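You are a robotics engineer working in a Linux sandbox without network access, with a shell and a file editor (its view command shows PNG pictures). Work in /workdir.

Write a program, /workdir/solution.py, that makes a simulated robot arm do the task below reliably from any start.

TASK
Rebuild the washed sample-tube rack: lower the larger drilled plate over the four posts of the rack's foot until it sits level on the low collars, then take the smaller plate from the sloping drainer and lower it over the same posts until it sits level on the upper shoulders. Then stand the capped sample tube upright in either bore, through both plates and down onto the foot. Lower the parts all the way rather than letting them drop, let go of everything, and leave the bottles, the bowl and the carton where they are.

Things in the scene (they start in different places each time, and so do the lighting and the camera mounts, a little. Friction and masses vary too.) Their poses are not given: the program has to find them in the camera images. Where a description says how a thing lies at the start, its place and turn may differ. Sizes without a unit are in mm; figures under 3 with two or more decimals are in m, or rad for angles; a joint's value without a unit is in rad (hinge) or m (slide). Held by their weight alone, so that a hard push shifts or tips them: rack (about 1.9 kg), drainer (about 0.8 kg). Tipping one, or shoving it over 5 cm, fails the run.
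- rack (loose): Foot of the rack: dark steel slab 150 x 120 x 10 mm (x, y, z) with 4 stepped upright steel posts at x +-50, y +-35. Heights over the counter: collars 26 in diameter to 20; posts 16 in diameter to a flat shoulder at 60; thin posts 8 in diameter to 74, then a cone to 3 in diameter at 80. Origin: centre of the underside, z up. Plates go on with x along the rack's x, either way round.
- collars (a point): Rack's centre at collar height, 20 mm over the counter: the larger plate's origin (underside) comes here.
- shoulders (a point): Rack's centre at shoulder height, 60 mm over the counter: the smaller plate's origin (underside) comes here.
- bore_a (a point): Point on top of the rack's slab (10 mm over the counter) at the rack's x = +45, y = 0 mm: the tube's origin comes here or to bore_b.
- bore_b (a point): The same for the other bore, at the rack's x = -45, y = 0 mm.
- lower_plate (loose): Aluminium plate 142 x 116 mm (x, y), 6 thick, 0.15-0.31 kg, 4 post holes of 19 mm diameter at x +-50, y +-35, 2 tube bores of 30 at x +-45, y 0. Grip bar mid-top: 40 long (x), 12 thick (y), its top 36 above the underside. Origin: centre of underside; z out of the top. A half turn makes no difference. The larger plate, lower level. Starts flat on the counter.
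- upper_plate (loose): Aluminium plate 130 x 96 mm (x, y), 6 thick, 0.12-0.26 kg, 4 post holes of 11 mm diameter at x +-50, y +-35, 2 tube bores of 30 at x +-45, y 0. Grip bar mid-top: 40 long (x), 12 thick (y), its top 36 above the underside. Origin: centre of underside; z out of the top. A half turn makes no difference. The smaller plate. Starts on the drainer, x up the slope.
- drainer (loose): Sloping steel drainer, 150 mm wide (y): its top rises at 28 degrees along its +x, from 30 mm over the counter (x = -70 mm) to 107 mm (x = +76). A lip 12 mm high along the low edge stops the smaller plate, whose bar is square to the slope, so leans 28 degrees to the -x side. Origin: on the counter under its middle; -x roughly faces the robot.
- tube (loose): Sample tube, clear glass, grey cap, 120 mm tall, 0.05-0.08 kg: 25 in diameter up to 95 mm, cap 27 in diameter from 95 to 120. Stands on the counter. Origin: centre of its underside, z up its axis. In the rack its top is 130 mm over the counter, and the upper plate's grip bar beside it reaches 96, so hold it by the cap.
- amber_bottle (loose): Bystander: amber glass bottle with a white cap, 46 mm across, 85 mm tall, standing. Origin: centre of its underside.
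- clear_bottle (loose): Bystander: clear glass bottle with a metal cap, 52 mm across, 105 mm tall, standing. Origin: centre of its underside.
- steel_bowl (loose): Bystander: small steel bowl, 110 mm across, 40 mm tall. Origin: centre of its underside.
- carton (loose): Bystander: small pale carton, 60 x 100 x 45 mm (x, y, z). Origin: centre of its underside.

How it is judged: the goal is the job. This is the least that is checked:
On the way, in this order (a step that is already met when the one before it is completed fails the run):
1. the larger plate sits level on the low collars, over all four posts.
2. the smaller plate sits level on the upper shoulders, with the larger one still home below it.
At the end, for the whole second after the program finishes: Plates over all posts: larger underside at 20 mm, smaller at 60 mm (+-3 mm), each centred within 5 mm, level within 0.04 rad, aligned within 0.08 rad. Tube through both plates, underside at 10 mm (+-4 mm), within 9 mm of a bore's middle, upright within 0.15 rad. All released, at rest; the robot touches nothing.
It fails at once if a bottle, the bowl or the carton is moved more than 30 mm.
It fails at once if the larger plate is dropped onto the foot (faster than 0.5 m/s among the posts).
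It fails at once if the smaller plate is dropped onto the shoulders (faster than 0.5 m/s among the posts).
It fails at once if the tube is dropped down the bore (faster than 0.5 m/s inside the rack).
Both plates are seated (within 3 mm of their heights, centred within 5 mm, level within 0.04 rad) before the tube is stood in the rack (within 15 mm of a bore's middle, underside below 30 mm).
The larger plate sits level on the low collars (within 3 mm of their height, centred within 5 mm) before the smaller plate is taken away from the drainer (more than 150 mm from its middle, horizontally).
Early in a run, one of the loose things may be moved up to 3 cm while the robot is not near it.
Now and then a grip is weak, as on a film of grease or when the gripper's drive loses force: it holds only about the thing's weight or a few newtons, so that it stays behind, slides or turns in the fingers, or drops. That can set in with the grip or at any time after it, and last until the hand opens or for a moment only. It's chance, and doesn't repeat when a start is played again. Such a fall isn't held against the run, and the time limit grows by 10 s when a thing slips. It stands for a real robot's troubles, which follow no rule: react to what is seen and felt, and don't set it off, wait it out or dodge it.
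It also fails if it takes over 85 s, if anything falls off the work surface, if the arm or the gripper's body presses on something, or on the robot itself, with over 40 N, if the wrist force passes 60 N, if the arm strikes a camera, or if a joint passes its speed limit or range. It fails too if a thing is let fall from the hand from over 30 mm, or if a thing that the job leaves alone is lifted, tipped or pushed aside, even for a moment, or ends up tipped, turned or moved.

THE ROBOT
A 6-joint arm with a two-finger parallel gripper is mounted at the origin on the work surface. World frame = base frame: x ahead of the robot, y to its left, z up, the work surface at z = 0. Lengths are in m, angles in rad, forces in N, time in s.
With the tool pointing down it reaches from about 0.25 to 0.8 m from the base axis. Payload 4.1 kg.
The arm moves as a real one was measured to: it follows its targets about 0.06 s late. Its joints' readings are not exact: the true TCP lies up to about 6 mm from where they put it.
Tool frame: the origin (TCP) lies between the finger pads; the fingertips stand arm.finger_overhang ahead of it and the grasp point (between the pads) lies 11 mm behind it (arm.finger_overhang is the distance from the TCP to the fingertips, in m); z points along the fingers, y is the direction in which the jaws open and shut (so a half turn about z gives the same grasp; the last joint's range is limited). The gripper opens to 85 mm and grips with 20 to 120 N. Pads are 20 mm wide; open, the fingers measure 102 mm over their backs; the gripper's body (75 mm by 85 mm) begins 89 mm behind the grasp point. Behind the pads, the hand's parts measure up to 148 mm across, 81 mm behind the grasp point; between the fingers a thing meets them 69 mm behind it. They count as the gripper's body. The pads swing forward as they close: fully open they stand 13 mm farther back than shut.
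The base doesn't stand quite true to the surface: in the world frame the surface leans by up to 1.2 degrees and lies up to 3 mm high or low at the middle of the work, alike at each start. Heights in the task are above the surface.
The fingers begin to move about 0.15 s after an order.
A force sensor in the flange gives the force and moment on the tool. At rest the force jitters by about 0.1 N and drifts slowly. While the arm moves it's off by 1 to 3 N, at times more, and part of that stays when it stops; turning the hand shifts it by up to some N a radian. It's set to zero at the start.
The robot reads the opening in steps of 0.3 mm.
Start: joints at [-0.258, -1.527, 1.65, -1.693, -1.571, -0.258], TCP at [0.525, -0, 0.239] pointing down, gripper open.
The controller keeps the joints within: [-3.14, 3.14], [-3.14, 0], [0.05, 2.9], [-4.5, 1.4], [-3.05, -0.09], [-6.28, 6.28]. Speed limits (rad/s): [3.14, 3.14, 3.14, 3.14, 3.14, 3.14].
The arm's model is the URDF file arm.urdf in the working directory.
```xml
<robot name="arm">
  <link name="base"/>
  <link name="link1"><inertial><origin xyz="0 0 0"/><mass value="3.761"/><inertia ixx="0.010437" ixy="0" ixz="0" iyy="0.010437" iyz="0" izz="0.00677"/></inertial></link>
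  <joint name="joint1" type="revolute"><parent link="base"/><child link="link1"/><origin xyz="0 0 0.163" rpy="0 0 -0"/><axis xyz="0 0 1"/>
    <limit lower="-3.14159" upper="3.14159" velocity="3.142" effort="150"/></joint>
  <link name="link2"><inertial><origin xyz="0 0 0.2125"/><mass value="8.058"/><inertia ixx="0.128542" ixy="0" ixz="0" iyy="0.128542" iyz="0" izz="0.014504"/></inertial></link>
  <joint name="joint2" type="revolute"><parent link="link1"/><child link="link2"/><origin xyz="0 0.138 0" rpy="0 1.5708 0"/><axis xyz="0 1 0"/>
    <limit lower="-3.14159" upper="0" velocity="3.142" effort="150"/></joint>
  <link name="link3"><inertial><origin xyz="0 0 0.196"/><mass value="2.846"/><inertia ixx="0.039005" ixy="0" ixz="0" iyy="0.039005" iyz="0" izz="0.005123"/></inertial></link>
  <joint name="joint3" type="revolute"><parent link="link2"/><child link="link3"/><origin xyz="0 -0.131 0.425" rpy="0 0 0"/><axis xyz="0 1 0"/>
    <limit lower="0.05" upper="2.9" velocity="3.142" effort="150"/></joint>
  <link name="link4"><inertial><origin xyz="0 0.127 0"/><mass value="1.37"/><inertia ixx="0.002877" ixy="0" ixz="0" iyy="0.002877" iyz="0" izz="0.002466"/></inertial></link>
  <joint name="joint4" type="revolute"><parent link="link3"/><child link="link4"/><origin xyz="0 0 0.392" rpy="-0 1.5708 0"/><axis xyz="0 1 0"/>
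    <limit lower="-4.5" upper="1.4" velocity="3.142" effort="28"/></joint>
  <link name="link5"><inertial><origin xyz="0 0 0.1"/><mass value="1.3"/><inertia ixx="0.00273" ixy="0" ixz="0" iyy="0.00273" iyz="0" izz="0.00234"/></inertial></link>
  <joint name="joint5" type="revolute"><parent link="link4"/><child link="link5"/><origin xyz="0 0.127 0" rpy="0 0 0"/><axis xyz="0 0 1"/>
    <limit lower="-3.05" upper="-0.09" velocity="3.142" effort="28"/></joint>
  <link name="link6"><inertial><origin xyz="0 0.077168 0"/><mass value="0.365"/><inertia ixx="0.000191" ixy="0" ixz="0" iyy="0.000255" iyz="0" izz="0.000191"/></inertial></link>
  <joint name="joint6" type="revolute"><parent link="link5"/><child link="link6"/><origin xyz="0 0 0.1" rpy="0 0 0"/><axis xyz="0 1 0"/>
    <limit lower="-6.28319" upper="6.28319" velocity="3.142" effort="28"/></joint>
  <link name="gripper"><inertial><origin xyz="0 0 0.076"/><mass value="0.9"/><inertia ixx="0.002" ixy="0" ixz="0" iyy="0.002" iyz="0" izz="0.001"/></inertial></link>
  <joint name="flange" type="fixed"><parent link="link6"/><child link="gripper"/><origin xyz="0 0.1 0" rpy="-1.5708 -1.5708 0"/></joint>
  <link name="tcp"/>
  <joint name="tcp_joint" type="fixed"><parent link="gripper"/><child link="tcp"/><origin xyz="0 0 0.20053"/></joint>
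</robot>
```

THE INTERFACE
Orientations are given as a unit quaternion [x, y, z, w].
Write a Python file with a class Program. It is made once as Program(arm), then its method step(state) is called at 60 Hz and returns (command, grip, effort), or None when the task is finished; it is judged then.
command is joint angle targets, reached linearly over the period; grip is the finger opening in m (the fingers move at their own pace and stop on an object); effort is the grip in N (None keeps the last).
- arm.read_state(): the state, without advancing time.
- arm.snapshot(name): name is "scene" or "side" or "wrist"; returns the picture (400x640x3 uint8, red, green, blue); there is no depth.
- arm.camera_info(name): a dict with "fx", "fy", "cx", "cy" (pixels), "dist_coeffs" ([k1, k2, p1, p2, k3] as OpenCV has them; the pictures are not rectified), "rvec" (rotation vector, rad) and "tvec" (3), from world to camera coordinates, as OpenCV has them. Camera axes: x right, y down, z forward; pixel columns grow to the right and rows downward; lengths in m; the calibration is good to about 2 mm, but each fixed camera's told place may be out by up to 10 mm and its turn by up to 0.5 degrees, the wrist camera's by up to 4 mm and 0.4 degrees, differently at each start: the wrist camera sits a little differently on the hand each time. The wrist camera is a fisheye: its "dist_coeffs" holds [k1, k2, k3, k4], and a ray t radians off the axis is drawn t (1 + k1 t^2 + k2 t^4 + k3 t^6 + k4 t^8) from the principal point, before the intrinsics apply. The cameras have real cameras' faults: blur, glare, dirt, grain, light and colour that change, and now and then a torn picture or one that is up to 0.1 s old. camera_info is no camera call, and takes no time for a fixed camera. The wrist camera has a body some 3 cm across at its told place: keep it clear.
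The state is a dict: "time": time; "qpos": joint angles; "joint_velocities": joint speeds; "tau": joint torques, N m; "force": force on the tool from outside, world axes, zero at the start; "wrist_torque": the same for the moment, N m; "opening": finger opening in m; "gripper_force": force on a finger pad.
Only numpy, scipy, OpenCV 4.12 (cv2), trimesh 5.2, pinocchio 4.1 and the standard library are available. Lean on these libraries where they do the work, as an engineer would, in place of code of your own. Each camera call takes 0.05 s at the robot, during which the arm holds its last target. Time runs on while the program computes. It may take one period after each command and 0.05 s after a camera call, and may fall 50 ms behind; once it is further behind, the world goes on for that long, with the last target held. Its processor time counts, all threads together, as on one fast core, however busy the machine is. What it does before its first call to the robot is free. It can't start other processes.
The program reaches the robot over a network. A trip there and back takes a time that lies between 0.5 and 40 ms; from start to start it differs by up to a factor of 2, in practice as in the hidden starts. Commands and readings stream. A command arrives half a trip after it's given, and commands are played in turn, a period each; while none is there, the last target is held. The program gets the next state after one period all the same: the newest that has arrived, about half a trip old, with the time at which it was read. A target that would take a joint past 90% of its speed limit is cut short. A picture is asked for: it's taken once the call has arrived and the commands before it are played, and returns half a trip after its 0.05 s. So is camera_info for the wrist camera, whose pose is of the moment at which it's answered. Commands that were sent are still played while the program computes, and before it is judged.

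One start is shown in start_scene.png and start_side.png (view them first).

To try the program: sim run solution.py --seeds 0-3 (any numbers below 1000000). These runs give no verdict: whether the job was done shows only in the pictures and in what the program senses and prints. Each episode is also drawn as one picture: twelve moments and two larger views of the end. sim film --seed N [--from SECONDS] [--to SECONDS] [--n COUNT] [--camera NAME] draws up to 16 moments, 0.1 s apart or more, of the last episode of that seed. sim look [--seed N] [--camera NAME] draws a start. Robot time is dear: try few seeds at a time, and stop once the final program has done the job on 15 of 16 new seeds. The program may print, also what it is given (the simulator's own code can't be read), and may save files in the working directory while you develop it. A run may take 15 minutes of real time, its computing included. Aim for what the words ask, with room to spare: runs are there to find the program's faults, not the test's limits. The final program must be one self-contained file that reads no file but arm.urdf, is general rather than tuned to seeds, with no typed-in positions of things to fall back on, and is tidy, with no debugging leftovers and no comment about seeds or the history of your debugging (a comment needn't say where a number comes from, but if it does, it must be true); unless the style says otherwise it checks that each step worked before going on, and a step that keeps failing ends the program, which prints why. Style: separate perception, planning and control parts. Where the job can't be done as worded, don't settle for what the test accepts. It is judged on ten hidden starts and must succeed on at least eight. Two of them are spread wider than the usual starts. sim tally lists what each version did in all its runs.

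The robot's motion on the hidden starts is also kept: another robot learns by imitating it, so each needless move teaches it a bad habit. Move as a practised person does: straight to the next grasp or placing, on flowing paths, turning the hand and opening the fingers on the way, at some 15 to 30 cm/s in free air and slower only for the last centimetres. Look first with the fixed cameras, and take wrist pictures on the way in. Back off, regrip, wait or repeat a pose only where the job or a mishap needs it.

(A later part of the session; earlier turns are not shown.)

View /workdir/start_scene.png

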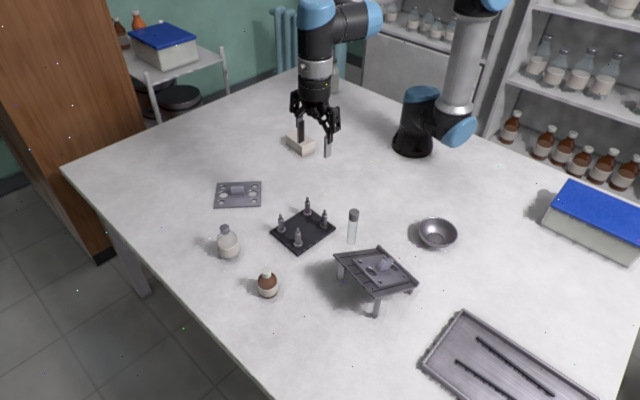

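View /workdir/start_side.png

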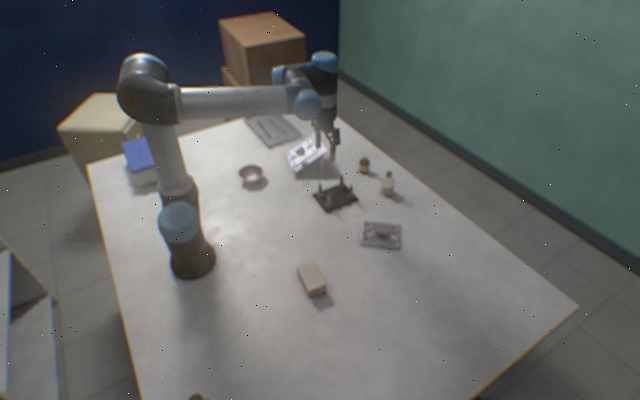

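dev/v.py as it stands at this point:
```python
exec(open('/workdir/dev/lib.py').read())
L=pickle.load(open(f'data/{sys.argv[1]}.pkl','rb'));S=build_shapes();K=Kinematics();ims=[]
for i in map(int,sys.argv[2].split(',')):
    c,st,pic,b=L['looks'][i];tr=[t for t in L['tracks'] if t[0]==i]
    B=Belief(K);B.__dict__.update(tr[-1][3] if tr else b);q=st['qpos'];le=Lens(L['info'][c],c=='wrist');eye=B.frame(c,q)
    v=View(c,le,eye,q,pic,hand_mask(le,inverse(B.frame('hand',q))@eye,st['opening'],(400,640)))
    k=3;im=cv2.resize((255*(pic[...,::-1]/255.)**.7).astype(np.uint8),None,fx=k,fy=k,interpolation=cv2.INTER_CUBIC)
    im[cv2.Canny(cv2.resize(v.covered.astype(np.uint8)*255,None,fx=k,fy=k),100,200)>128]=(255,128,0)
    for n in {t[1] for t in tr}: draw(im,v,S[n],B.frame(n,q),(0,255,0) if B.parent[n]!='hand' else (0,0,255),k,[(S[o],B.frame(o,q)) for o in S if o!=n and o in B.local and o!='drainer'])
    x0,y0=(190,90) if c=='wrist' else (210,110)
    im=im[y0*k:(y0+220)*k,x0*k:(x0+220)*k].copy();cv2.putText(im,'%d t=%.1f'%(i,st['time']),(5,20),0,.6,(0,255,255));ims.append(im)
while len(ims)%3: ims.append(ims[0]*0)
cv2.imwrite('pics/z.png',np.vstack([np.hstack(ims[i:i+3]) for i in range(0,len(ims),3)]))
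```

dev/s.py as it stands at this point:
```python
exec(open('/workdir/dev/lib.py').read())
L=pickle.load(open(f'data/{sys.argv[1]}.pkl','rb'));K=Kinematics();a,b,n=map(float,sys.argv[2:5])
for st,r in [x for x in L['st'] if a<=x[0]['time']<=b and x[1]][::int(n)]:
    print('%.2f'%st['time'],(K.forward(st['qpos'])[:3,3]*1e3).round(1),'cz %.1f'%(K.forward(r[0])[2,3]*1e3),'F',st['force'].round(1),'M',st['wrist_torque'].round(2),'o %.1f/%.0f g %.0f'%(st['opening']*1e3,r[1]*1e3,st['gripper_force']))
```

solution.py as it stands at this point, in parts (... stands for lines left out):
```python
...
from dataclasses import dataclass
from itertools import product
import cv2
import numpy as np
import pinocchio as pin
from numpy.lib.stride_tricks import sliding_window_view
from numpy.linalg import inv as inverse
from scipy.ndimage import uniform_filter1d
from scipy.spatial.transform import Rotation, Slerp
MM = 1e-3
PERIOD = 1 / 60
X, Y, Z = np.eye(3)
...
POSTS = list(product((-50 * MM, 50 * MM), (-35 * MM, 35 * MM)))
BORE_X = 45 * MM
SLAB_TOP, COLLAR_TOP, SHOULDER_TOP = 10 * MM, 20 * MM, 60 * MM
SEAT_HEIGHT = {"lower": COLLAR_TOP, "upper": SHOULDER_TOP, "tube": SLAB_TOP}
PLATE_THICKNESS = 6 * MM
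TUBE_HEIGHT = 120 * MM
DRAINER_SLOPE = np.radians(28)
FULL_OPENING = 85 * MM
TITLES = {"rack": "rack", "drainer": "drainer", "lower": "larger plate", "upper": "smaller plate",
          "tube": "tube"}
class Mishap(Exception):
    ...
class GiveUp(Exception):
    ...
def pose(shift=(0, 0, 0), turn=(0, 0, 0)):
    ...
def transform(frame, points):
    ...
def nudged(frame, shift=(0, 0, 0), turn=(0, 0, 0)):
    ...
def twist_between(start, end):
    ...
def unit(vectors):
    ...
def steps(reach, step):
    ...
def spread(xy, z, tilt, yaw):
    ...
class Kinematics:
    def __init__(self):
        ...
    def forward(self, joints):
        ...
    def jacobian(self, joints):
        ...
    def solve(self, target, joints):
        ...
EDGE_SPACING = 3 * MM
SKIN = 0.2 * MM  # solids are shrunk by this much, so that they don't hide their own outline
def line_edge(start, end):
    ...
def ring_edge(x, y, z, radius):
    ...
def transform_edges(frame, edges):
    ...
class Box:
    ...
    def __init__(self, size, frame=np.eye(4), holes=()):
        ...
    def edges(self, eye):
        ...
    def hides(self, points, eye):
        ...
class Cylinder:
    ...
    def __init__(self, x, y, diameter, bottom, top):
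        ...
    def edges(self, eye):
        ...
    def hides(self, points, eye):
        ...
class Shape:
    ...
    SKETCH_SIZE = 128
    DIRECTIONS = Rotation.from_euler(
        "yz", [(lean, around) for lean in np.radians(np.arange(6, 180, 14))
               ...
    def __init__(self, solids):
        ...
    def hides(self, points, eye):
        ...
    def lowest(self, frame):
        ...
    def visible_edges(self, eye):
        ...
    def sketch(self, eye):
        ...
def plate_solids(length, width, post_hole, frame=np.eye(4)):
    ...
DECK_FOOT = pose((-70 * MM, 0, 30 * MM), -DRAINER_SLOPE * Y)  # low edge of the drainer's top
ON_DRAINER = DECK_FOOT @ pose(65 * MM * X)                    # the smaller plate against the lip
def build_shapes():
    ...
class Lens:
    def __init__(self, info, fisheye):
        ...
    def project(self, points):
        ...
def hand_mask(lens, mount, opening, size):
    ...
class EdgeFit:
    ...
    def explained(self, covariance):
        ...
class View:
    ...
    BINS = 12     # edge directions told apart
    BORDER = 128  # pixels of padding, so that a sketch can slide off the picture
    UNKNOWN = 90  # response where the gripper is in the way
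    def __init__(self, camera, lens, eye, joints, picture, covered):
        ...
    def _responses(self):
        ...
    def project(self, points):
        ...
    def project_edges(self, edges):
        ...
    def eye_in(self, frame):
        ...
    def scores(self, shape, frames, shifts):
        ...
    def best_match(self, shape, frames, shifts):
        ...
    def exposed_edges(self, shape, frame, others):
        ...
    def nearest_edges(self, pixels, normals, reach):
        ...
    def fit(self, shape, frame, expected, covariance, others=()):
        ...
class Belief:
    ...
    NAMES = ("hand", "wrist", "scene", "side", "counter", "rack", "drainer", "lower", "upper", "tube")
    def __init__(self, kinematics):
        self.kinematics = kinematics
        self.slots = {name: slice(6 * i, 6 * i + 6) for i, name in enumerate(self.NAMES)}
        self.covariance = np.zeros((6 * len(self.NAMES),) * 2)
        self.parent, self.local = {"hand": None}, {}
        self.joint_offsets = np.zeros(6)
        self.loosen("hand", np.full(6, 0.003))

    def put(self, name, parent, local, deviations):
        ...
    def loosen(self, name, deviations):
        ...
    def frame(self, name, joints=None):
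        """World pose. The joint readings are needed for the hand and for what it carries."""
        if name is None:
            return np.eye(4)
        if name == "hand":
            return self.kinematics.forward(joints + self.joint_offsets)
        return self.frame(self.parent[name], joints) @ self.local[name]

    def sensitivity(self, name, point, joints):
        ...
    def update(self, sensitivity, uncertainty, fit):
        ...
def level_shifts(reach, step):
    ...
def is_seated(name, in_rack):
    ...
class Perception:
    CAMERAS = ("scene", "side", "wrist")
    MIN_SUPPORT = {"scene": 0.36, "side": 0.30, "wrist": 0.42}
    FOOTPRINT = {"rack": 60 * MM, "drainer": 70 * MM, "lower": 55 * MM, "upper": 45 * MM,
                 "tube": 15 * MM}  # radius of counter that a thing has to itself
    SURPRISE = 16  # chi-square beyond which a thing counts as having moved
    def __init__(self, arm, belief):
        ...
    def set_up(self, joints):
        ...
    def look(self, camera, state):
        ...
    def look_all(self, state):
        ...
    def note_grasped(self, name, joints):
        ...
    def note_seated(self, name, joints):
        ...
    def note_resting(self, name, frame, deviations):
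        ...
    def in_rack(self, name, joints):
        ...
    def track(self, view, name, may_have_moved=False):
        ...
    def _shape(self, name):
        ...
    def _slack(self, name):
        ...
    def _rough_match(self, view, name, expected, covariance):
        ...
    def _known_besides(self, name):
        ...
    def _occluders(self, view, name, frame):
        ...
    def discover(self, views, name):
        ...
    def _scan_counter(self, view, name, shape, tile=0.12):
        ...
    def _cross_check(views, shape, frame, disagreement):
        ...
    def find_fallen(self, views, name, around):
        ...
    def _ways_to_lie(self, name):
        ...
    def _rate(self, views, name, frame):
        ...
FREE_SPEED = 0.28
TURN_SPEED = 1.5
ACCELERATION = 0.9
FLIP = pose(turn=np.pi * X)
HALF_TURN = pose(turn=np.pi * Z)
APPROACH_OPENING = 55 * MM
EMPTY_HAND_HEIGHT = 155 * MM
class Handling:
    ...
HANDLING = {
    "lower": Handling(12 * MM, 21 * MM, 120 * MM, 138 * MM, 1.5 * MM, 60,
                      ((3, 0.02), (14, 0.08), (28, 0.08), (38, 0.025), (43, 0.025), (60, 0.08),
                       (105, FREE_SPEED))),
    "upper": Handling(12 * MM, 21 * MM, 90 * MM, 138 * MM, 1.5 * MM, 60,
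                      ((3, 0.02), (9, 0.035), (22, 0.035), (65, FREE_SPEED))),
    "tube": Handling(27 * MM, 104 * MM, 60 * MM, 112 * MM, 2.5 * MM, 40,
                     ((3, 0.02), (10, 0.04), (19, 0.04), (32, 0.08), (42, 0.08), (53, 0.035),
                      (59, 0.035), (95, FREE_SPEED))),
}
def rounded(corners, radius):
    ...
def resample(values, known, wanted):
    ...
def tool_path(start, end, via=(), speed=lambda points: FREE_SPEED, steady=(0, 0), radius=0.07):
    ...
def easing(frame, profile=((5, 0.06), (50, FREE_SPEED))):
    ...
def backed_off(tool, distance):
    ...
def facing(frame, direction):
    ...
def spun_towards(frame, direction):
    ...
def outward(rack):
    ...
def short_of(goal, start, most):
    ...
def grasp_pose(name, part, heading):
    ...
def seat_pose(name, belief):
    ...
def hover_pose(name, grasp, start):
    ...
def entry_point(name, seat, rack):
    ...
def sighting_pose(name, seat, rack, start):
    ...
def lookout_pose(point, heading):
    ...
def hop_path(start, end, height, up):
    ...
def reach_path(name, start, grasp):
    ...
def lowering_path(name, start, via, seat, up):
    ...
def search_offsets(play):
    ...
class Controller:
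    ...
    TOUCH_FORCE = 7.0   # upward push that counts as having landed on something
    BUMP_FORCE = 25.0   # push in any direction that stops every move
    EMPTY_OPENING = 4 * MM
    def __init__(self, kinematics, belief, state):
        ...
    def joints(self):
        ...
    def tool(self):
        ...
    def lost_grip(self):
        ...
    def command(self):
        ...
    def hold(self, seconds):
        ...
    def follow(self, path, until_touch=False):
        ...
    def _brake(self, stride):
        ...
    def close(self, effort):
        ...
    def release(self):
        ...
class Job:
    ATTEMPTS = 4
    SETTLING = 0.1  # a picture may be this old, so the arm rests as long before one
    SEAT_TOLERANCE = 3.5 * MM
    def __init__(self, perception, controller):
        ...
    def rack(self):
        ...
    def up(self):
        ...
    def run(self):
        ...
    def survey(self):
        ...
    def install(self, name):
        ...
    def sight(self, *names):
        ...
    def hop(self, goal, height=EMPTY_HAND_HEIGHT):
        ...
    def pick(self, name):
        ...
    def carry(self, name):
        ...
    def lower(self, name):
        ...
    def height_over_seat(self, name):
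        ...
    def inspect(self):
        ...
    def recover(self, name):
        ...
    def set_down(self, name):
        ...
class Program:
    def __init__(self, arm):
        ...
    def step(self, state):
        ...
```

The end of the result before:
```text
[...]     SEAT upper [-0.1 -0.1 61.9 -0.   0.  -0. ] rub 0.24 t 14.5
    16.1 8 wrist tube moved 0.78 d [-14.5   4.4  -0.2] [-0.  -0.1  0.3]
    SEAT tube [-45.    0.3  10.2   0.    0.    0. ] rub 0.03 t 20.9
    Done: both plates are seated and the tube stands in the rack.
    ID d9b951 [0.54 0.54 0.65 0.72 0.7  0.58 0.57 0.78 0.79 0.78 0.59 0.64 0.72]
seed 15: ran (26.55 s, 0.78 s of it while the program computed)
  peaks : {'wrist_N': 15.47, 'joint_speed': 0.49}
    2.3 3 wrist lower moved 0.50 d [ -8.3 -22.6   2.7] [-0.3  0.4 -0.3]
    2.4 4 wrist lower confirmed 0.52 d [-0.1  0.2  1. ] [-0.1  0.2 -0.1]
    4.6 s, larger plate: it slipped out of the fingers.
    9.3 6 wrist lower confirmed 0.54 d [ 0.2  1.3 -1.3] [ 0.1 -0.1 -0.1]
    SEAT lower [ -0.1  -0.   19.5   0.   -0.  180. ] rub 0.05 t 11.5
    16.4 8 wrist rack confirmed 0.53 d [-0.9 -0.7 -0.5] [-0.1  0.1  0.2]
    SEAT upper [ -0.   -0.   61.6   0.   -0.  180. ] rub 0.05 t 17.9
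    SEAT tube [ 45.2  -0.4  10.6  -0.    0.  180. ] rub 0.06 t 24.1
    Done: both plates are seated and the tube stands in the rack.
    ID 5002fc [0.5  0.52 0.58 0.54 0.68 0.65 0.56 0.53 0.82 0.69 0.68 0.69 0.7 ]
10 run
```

```bash
cd /workdir; python3 dev/v.py C11 2,5,6; cp pics/z.png pics/a.png; python3 dev/v.py C6 5,6,7;  cp pics/z.png pics/b.png; python3 dev/v.py C10 3,4,6; python3 -c "
import cv2,numpy as np
cv2.imwrite('pics/z.png',np.vstack([cv2.imread(f'pics/{n}.png') for n in 'abz']))"; python3 dev/s.py C15 3.6 5.0 3
```

View /workdir/pics/z.png

```text
3.60 [ 428.3 -236.4   24.2] cz 24.3 F [ 0.2 -1.3  1.2] M [ 0.07 -0.05 -0.04] o 54.9/0 g 0
3.65 [ 428.3 -236.4   24.2] cz 24.3 F [ 0.2 -1.   1.2] M [ 0.06 -0.05 -0.03] o 54.3/0 g 0
3.70 [ 428.3 -236.4   24.2] cz 24.3 F [ 0.4 -1.5  1.1] M [ 0.06 -0.04 -0.04] o 47.9/0 g 0
3.75 [ 428.3 -236.5   24.3] cz 24.3 F [ 0.4 -1.3  0.9] M [ 0.06 -0.05 -0.03] o 40.3/0 g 0
3.80 [ 428.3 -236.5   24.3] cz 24.3 F [ 0.6 -1.2  1.1] M [ 0.06 -0.04 -0.03] o 32.8/0 g 0
3.85 [ 428.3 -236.5   24.3] cz 24.3 F [ 0.4 -1.1  0.9] M [ 0.05 -0.05 -0.03] o 25.3/0 g 0
3.90 [ 428.3 -236.5   24.3] cz 24.3 F [ 0.5 -1.4  1.1] M [ 0.04 -0.04 -0.04] o 17.8/0 g 0
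3.95 [ 428.4 -236.5   24.3] cz 24.3 F [-2.3  1.5 15.8] M [ 0.89  0.66 -0.1 ] o 10.5/0 g 21
4.00 [ 428.6 -236.7   24.6] cz 24.3 F [ 0.4 -1.2  4.5] M [ 0.27 -0.1  -0.03] o 7.5/0 g 62
4.05 [ 428.6 -236.7   24.6] cz 24.3 F [ 0.2 -1.2  5.6] M [ 0.2  -0.12 -0.04] o 7.5/0 g 62
4.10 [ 428.6 -236.7   24.6] cz 24.8 F [ 0.8 -1.2  4.4] M [ 0.11 -0.23 -0.02] o 7.5/0 g 62
4.15 [ 428.5 -236.5   24.7] cz 26.5 F [ 1.1 -1.5  0.6] M [ 0.11 -0.22 -0.05] o 7.5/0 g 62
4.20 [ 428.3 -236.3   25.5] cz 29.3 F [ 0.4 -1.5 -2.7] M [ 0.09 -0.05 -0.04] o 8.1/0 g 56
4.25 [ 428.2 -236.2   27.5] cz 32.9 F [ 0.9 -1.1 -1.5] M [ 0.21 -0.15 -0.03] o 11.6/0 g 7
4.30 [ 428.3 -236.2   30.6] cz 37.3 F [ 0.2 -1.9 -0.2] M [ 0.09 -0.04 -0.03] o 11.3/0 g 8
4.35 [ 428.3 -236.1   34.5] cz 42.9 F [ 0.8 -1.6 -1.1] M [ 0.1  -0.04 -0.03] o 11.0/0 g 12
4.40 [ 428.3 -236.    39.4] cz 50.0 F [ 1.4 -1.9 -0.8] M [ 0.08 -0.01 -0.03] o 10.8/0 g 13
4.45 [ 428.4 -235.9   45.7] cz 59.1 F [ 1.1 -2.1 -0.8] M [-0.02  0.06 -0.04] o 4.0/0 g 0
4.50 [ 428.4 -235.7   53.6] cz 66.7 F [ 1.  -1.5 -1. ] M [ 0.08  0.01 -0.03] o 0.0/0 g 0
4.55 [ 428.7 -235.7   62.3] cz 70.5 F [ 1.5 -1.3  1.1] M [ 0.06  0.01 -0.04] o 0.0/0 g 0
4.60 [ 428.9 -235.8   68.5] cz 70.9 F [ 1.1 -1.6  2.6] M [ 0.06 -0.01 -0.04] o 0.0/55 g 0
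4.65 [ 429.  -235.8   71.1] cz 70.9 F [ 1.2 -1.4  1.2] M [ 0.06  0.01 -0.04] o 0.0/55 g 0
4.70 [ 428.8 -235.6   71.3] cz 70.9 F [ 1.1 -1.5  0.1] M [ 0.07  0.01 -0.04] o 0.0/55 g 0
4.75 [ 428.7 -235.5   71.1] cz 70.9 F [ 1.6 -1.  -0.4] M [ 0.07  0.02 -0.02] o 0.0/55 g 0
4.80 [ 428.6 -235.4   71. ] cz 70.9 F [ 1.5 -1.  -0.3] M [ 0.07  0.03 -0.03] o 4.8/55 g 0
4.85 [ 428.6 -235.4   70.9] cz 70.9 F [ 1.8 -1.1 -0.4] M [ 0.06  0.02 -0.03] o 12.1/55 g 0
4.90 [ 428.6 -235.4   70.9] cz 71.5 F [ 1.2 -1.2 -0.3] M [ 0.05  0.03 -0.02] o 19.6/55 g 0
4.95 [ 428.5 -235.4   71.1] cz 73.4 F [ 1.4 -1.2 -0.5] M [ 0.06  0.02 -0.02] o 27.2/55 g 0
5.00 [ 428.5 -235.3   72.2] cz 77.5 F [ 1.3 -1.  -0.6] M [ 0.07  0.   -0.04] o 34.7/55 g 0
```

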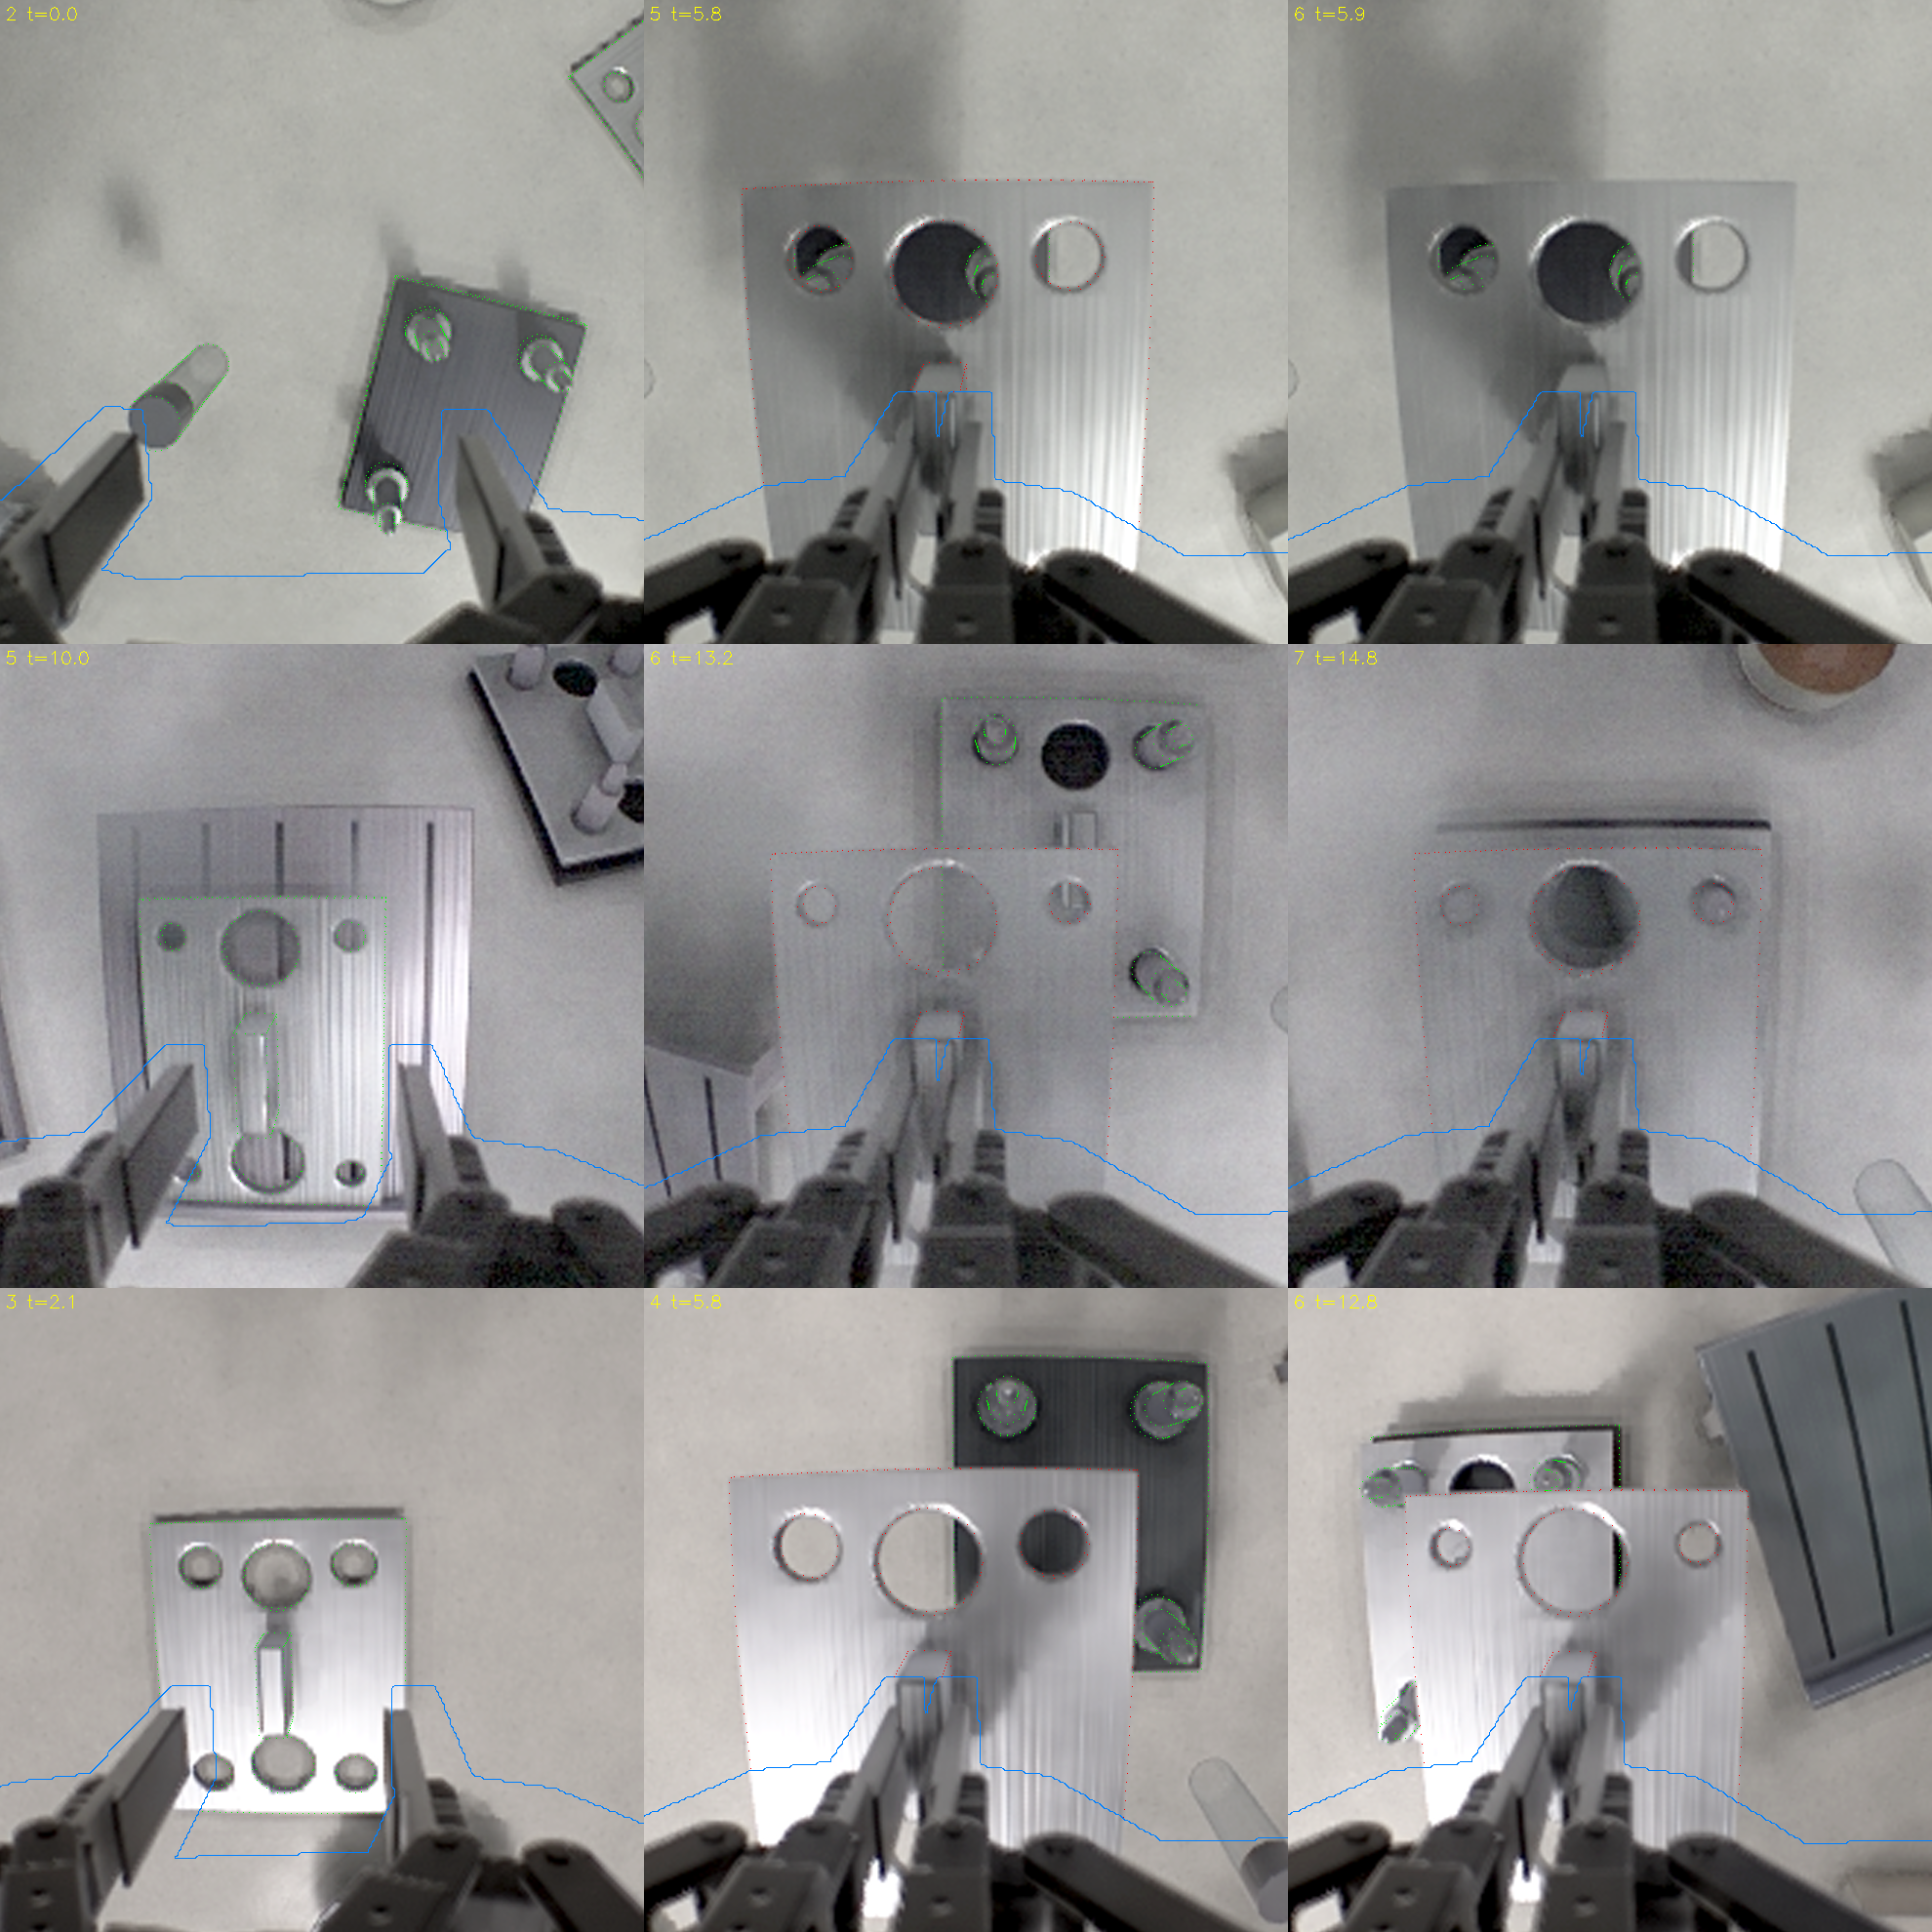

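```bash
cd /workdir; cat > dev/t3.py <<'E'
exec(open('/workdir/dev/lib.py').read())
import copy
S=build_shapes();build_shapes=lambda:S;K=Kinematics();rng=np.random.default_rng(0)
class Arm:
    def snapshot(s,n): return s.pic
last=[None];of=View.fit
def f(*a,**k): last[0]=of(*a,**k);return last[0]
View.fit=f
neg={};pos={}
for fn in sorted(glob.glob('data/[BC]*.pkl')):
    L=pickle.load(open(fn,'rb'));A=Arm();B=Belief(K);P=Perception(A,B);P.lenses={c:Lens(i,c=='wrist') for c,i in L['info'].items()};done=set();line=fn[5:8]
    told=L['looks'][0][3]['local']['wrist']
    for i,n,b0,b1,r,sup in L['tracks']:
        if i<3 or (n,b0['parent'][n],b0['parent']['lower'],b0['parent']['upper']) in done: continue
        done.add((n,b0['parent'][n],b0['parent']['lower'],b0['parent']['upper']))
        c,st,A.pic,_=L['looks'][i];B.__dict__.update(copy.deepcopy(b0));v=P.look(c,st)
        if B.parent[n]=='hand':
            if n=='tube': continue
            e=B.frame(n,v.joints);ft=of(v,S[n],e,e,np.diag(spread(3,3,3,3)**2))
            line+=' | %s g%.0f'%(show(FLIP@told@inverse(v.eye)@facing(ft.frame,-v.eye[:3,1])).round(1),st['gripper_force'])
        elif B.parent[n]!='rack':
            pos.setdefault(n,[]).append(sup)
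            for k in range(3):
                B.__dict__.update(copy.deepcopy(b0));a=rng.uniform(0,7);B.local[n]=nudged(B.local[n],rng.uniform(.07,.12)*np.array([np.cos(a),np.sin(a),0]));P.track(v,n,True)
                if last[0]: neg.setdefault(n,[]).append(last[0].support)
    print(line,'dq',(L['end']['joint_offsets']*1e3).round(1),show(L['end']['local']['counter'])[2:5])
for n in neg: print(n,'neg',np.percentile(neg[n],[50,90,97,100]),'pos',np.percentile(pos[n],[0,10,50]))
E
python3 dev/t3.py; python3 dev/s.py C10 6.7 8.1 6;python3 dev/s.py C10 13.6 14.5 3
```

```text
B0. | [  0.3  -0.4 -22.8   1.4  -0.6   0.5] g62 | [ -0.5  -0.4 -23.1   1.7   0.3   0.2] g62 dq [-0.3 -2.6 -1.6  0.1 -0.8  2. ] [-1.8  -0.96 -0.04]
B1. | [ -1.    3.3 -26.    1.    0.   -0. ] g60 | [ -2.4   3.2 -25.7   2.   -0.3   0.4] g62 dq [-1.5 -0.9 -0.5  0.5 -0.8  1. ] [-1.9  -0.9   0.34]
B2. | [  1.4  -0.2 -23.5  -0.1  -1.5   0.1] g62 | [  1.5  -0.1 -23.3   1.1  -1.4  -0. ] g62 dq [-2.4 -2.1 -4.5 -1.7 -0.3 -3.9] [-2.04 -0.88 -0.02]
B3. | [ -1.2   0.2 -23.1   1.5  -0.7   0.1] g62 | [ -4.    0.4 -26.8   1.8   1.5   0.4] g43 dq [-1.8  0.1 -2.3 -0.5 -1.2 -0.2] [-0.15 -1.06  0.37]
B4. | [ -0.2   0.4 -25.4   0.9  -0.4   0.1] g62 | [  0.3   0.8 -23.9   1.7   0.4  -0.3] g61 dq [-1.  -3.7 -3.3  0.5 -0.7  4.1] [-2.8  -0.93 -0.36]
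B5. | [  1.7  -0.5 -24.2   1.4  -1.1   0. ] g62 | [ -0.9  -0.4 -27.9   1.5   3.2  -0.5] g66 dq [-1.1 -3.1 -2.4 -0.  -1.3 -2.1] [-2.58 -1.08 -0.18]
C10 | [  0.4   3.2 -24.4   1.6  -0.1  -0.1] g62 | [  0.4   3.  -23.3   1.7  -0.7  -0.2] g62 dq [ 0.3 -3.2 -5.1 -3.   1.1  3.3] [-1.78 -0.86 -0.65]
C11 | [  0.4  -1.2 -23.4   1.2  -0.1   0.2] g62 dq [-1.1 -2.7 -4.1 -2.   0.6 -0.6] [-2.27 -1.08 -0.26]
C12 | [  0.5   0.8 -21.7   0.9  -0.7   0.1] g62 | [  0.5   1.3 -22.    2.   -0.2  -0.6] g62 dq [ 1.  -1.5 -2.   0.5 -4.4  1.3] [-2.34 -1.28 -0.19]
C13 | [  2.   -2.  -22.3   0.8  -0.7   0.4] g62 | [  0.9  -1.8 -22.7   1.3  -0.5  -0. ] g62 dq [-2.5 -1.7 -1.1  2.  -2.8 -0.3] [-1.85 -1.17 -0.29]
C14 | [ -1.6  -0.2 -22.2   1.9  -0.8  -0.6] g62 | [ -1.   -0.6 -24.1   1.1  -2.   -0.6] g62 dq [-0.3 -1.8 -1.1  0.2 -0.9  1.7] [-2.42 -1.1   0.23]
C15 | [  0.6   4.6 -24.8   1.9  -0.6  -0.3] g61 | [  1.    3.8 -24.5   1.2  -0.7  -0.3] g62 dq [-1.9 -0.2 -1.3  0.  -2.3  2.9] [-1.14 -1.36  0.74]
C6. | [ -0.4  -0.7 -21.4   1.7  -0.    0.1] g62 | [ -0.1  -0.4 -20.9   1.2  -0.9  -0.5] g62 dq [-1.3 -2.7 -2.8 -0.6  0.8 -0.4] [-2.19 -1.24 -0.31]
C7. | [ -0.3   0.9 -23.   -0.2   0.9   1.2] g62 | [ -0.2   1.3 -25.    1.9  -0.3  -0.1] g62 dq [-2.3 -3.4 -0.1  1.2 -0.5  0.9] [-1.62 -1.02  0.13]
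C8. | [  0.1   1.5 -22.    1.2  -0.2  -0.1] g62 | [ -0.2   1.8 -22.8   1.3  -1.   -0.5] g62 dq [-1.1 -2.5 -4.  -1.2 -1.7 -0.4] [-1.96 -1.08 -0.07]
C9. | [  1.8  -1.  -22.5   1.1  -0.7  -0. ] g62 | [  2.5  -1.1 -25.4   1.9  -0.5   0.1] g62 dq [ 0.1 -1.4 -1.2  0.7 -1.9 -0. ] [-2.36 -1.01 -0.18]
lower neg [0.169 0.259 0.279 0.312] pos [0.5   0.527 0.616]
rack neg [0.195 0.319 0.425 0.873] pos [0.274 0.539 0.633]
upper neg [0.332 0.493 0.722 0.828] pos [0.588 0.631 0.698]
tube neg [0.222 0.384 0.666 0.871] pos [0.755 0.782 0.822]
6.70 [530.3 -86.3  97. ] cz 91.5 F [ 0.5 -0.1 -1.7] M [ 0.02 -0.01  0.01] o 8.1/0 g 62
6.80 [530.4 -86.3  89.9] cz 85.9 F [ 0.4  0.1 -1.9] M [ 0.02 -0.01 -0.  ] o 8.1/0 g 62
6.90 [530.4 -86.4  84.7] cz 81.9 F [-0.5  0.3 -1.5] M [ 0.01 -0.   -0.01] o 8.1/0 g 62
7.00 [530.4 -86.4  81. ] cz 78.9 F [-0.1  0.5 -1.6] M [ 0.02 -0.01 -0.02] o 8.1/0 g 62
7.10 [530.4 -86.5  78.2] cz 76.4 F [-0.4  0.1 -1.8] M [ 0.01 -0.01 -0.  ] o 8.1/0 g 62
7.20 [530.4 -86.6  75.8] cz 73.9 F [ 0.  -0.3 -1.8] M [-0.21  0.05  0.02] o 8.1/0 g 62
7.30 [530.4 -86.6  73.1] cz 70.3 F [-0.6 -1.  -0.7] M [-0.25  0.07  0.04] o 8.1/0 g 62
7.40 [530.5 -86.7  69.2] cz 64.4 F [-0.4 -0.1 -0.2] M [-0.25  0.07  0.02] o 8.1/0 g 62
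7.50 [530.5 -86.8  62.7] cz 56.5 F [-0.6 -0.6 -0.4] M [-0.24  0.04  0.02] o 8.1/0 g 62
7.60 [530.4 -86.9  54.8] cz 48.8 F [-0.5 -0.6 -1.1] M [-0.3   0.05  0.01] o 8.1/0 g 62
7.70 [530.3 -87.   47.3] cz 43.2 F [ 0.1 -1.5 -1.3] M [-0.37  0.09  0.04] o 8.1/0 g 62
7.80 [530.3 -87.1  42.3] cz 40.0 F [-0.1 -0.8 -1.7] M [-0.44  0.04  0.03] o 8.1/0 g 62
7.90 [530.3 -87.1  39.3] cz 37.8 F [-0.7 -1.3 -1.6] M [-0.45  0.03  0.03] o 8.1/0 g 62
8.00 [530.8 -87.3  38. ] cz 37.7 F [-4.1  0.5 18.8] M [0.14 0.98 0.  ] o 8.1/55 g 64
8.10 [530.8 -87.3  38.1] cz 37.7 F [ 0.4 -0.5  4.4] M [-0.21 -0.33  0.03] o 8.1/55 g 62
13.60 [531.  -85.3  99.6] cz 96.6 F [ 0.1 -0.3 -1.1] M [ 0.01  0.01 -0.01] o 8.1/0 g 62
13.65 [531.  -85.4  97.5] cz 94.9 F [-0.4 -0.2 -1.5] M [ 0.01 -0.    0.  ] o 8.1/0 g 62
13.70 [531.1 -85.5  95.7] cz 93.1 F [-0.4  0.6 -1.3] M [ 0.01 -0.   -0.02] o 8.1/0 g 62
13.75 [531.1 -85.5  94. ] cz 91.4 F [-0.   0.7 -1. ] M [ 0.01 -0.   -0.01] o 8.1/0 g 62
13.80 [531.1 -85.6  92.3] cz 89.6 F [-1.3 -2.9  1. ] M [-0.87  0.44  0.01] o 8.1/0 g 62
13.85 [531.1 -85.9  90.7] cz 87.9 F [-1.1 -4.3 -0.2] M [-1.25  0.42 -0.02] o 8.1/0 g 62
13.90 [531.  -86.   88.9] cz 86.1 F [-0.9 -2.9 -0.3] M [-1.11  0.48 -0.04] o 8.1/0 g 62
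13.95 [531.  -86.   87.1] cz 84.4 F [-1.6 -3.3 -0.3] M [-1.12  0.46 -0.03] o 8.1/0 g 62
14.00 [531.  -86.   85.4] cz 82.8 F [-1.3 -2.9 -0.3] M [-1.13  0.45 -0.04] o 8.1/0 g 62
14.05 [531.  -86.1  83.7] cz 81.4 F [-1.6 -3.2 -0.6] M [-1.14  0.43 -0.03] o 8.1/0 g 62
14.10 [531.  -86.1  82.1] cz 80.1 F [-1.1 -3.1 -1. ] M [-1.14  0.42 -0.04] o 8.1/0 g 62
14.15 [531.  -86.1  80.7] cz 79.0 F [-1.4 -3.2 -0.7] M [-1.14  0.41 -0.03] o 8.1/0 g 62
14.20 [531.  -86.1  79.5] cz 77.9 F [-1.5 -3.1 -0.5] M [-1.14  0.42 -0.04] o 8.1/0 g 62
14.25 [531.  -86.1  78.4] cz 76.9 F [-1.1 -3.4  0. ] M [-1.21  0.36 -0.03] o 8.1/0 g 62
14.30 [531.2 -86.3  77.7] cz 77.5 F [-7.1 -1.4 18.5] M [-0.66  2.06 -0.09] o 8.1/55 g 64
14.35 [531.3 -86.4  77.9] cz 77.5 F [-3.2 -1.   7. ] M [-0.45  0.82 -0.07] o 8.1/55 g 63
14.40 [531.3 -86.4  77.9] cz 77.5 F [-2.1 -1.1  5.4] M [-0.48  0.5  -0.06] o 8.1/55 g 63
14.45 [531.3 -86.4  77.9] cz 77.5 F [-2.1 -1.   4.1] M [-0.42  0.46 -0.06] o 8.6/55 g 54
14.50 [531.2 -86.3  77.7] cz 77.5 F [-0.7  0.7  0.1] M [ 0.04 -0.   -0.03] o 15.3/55 g 0
```

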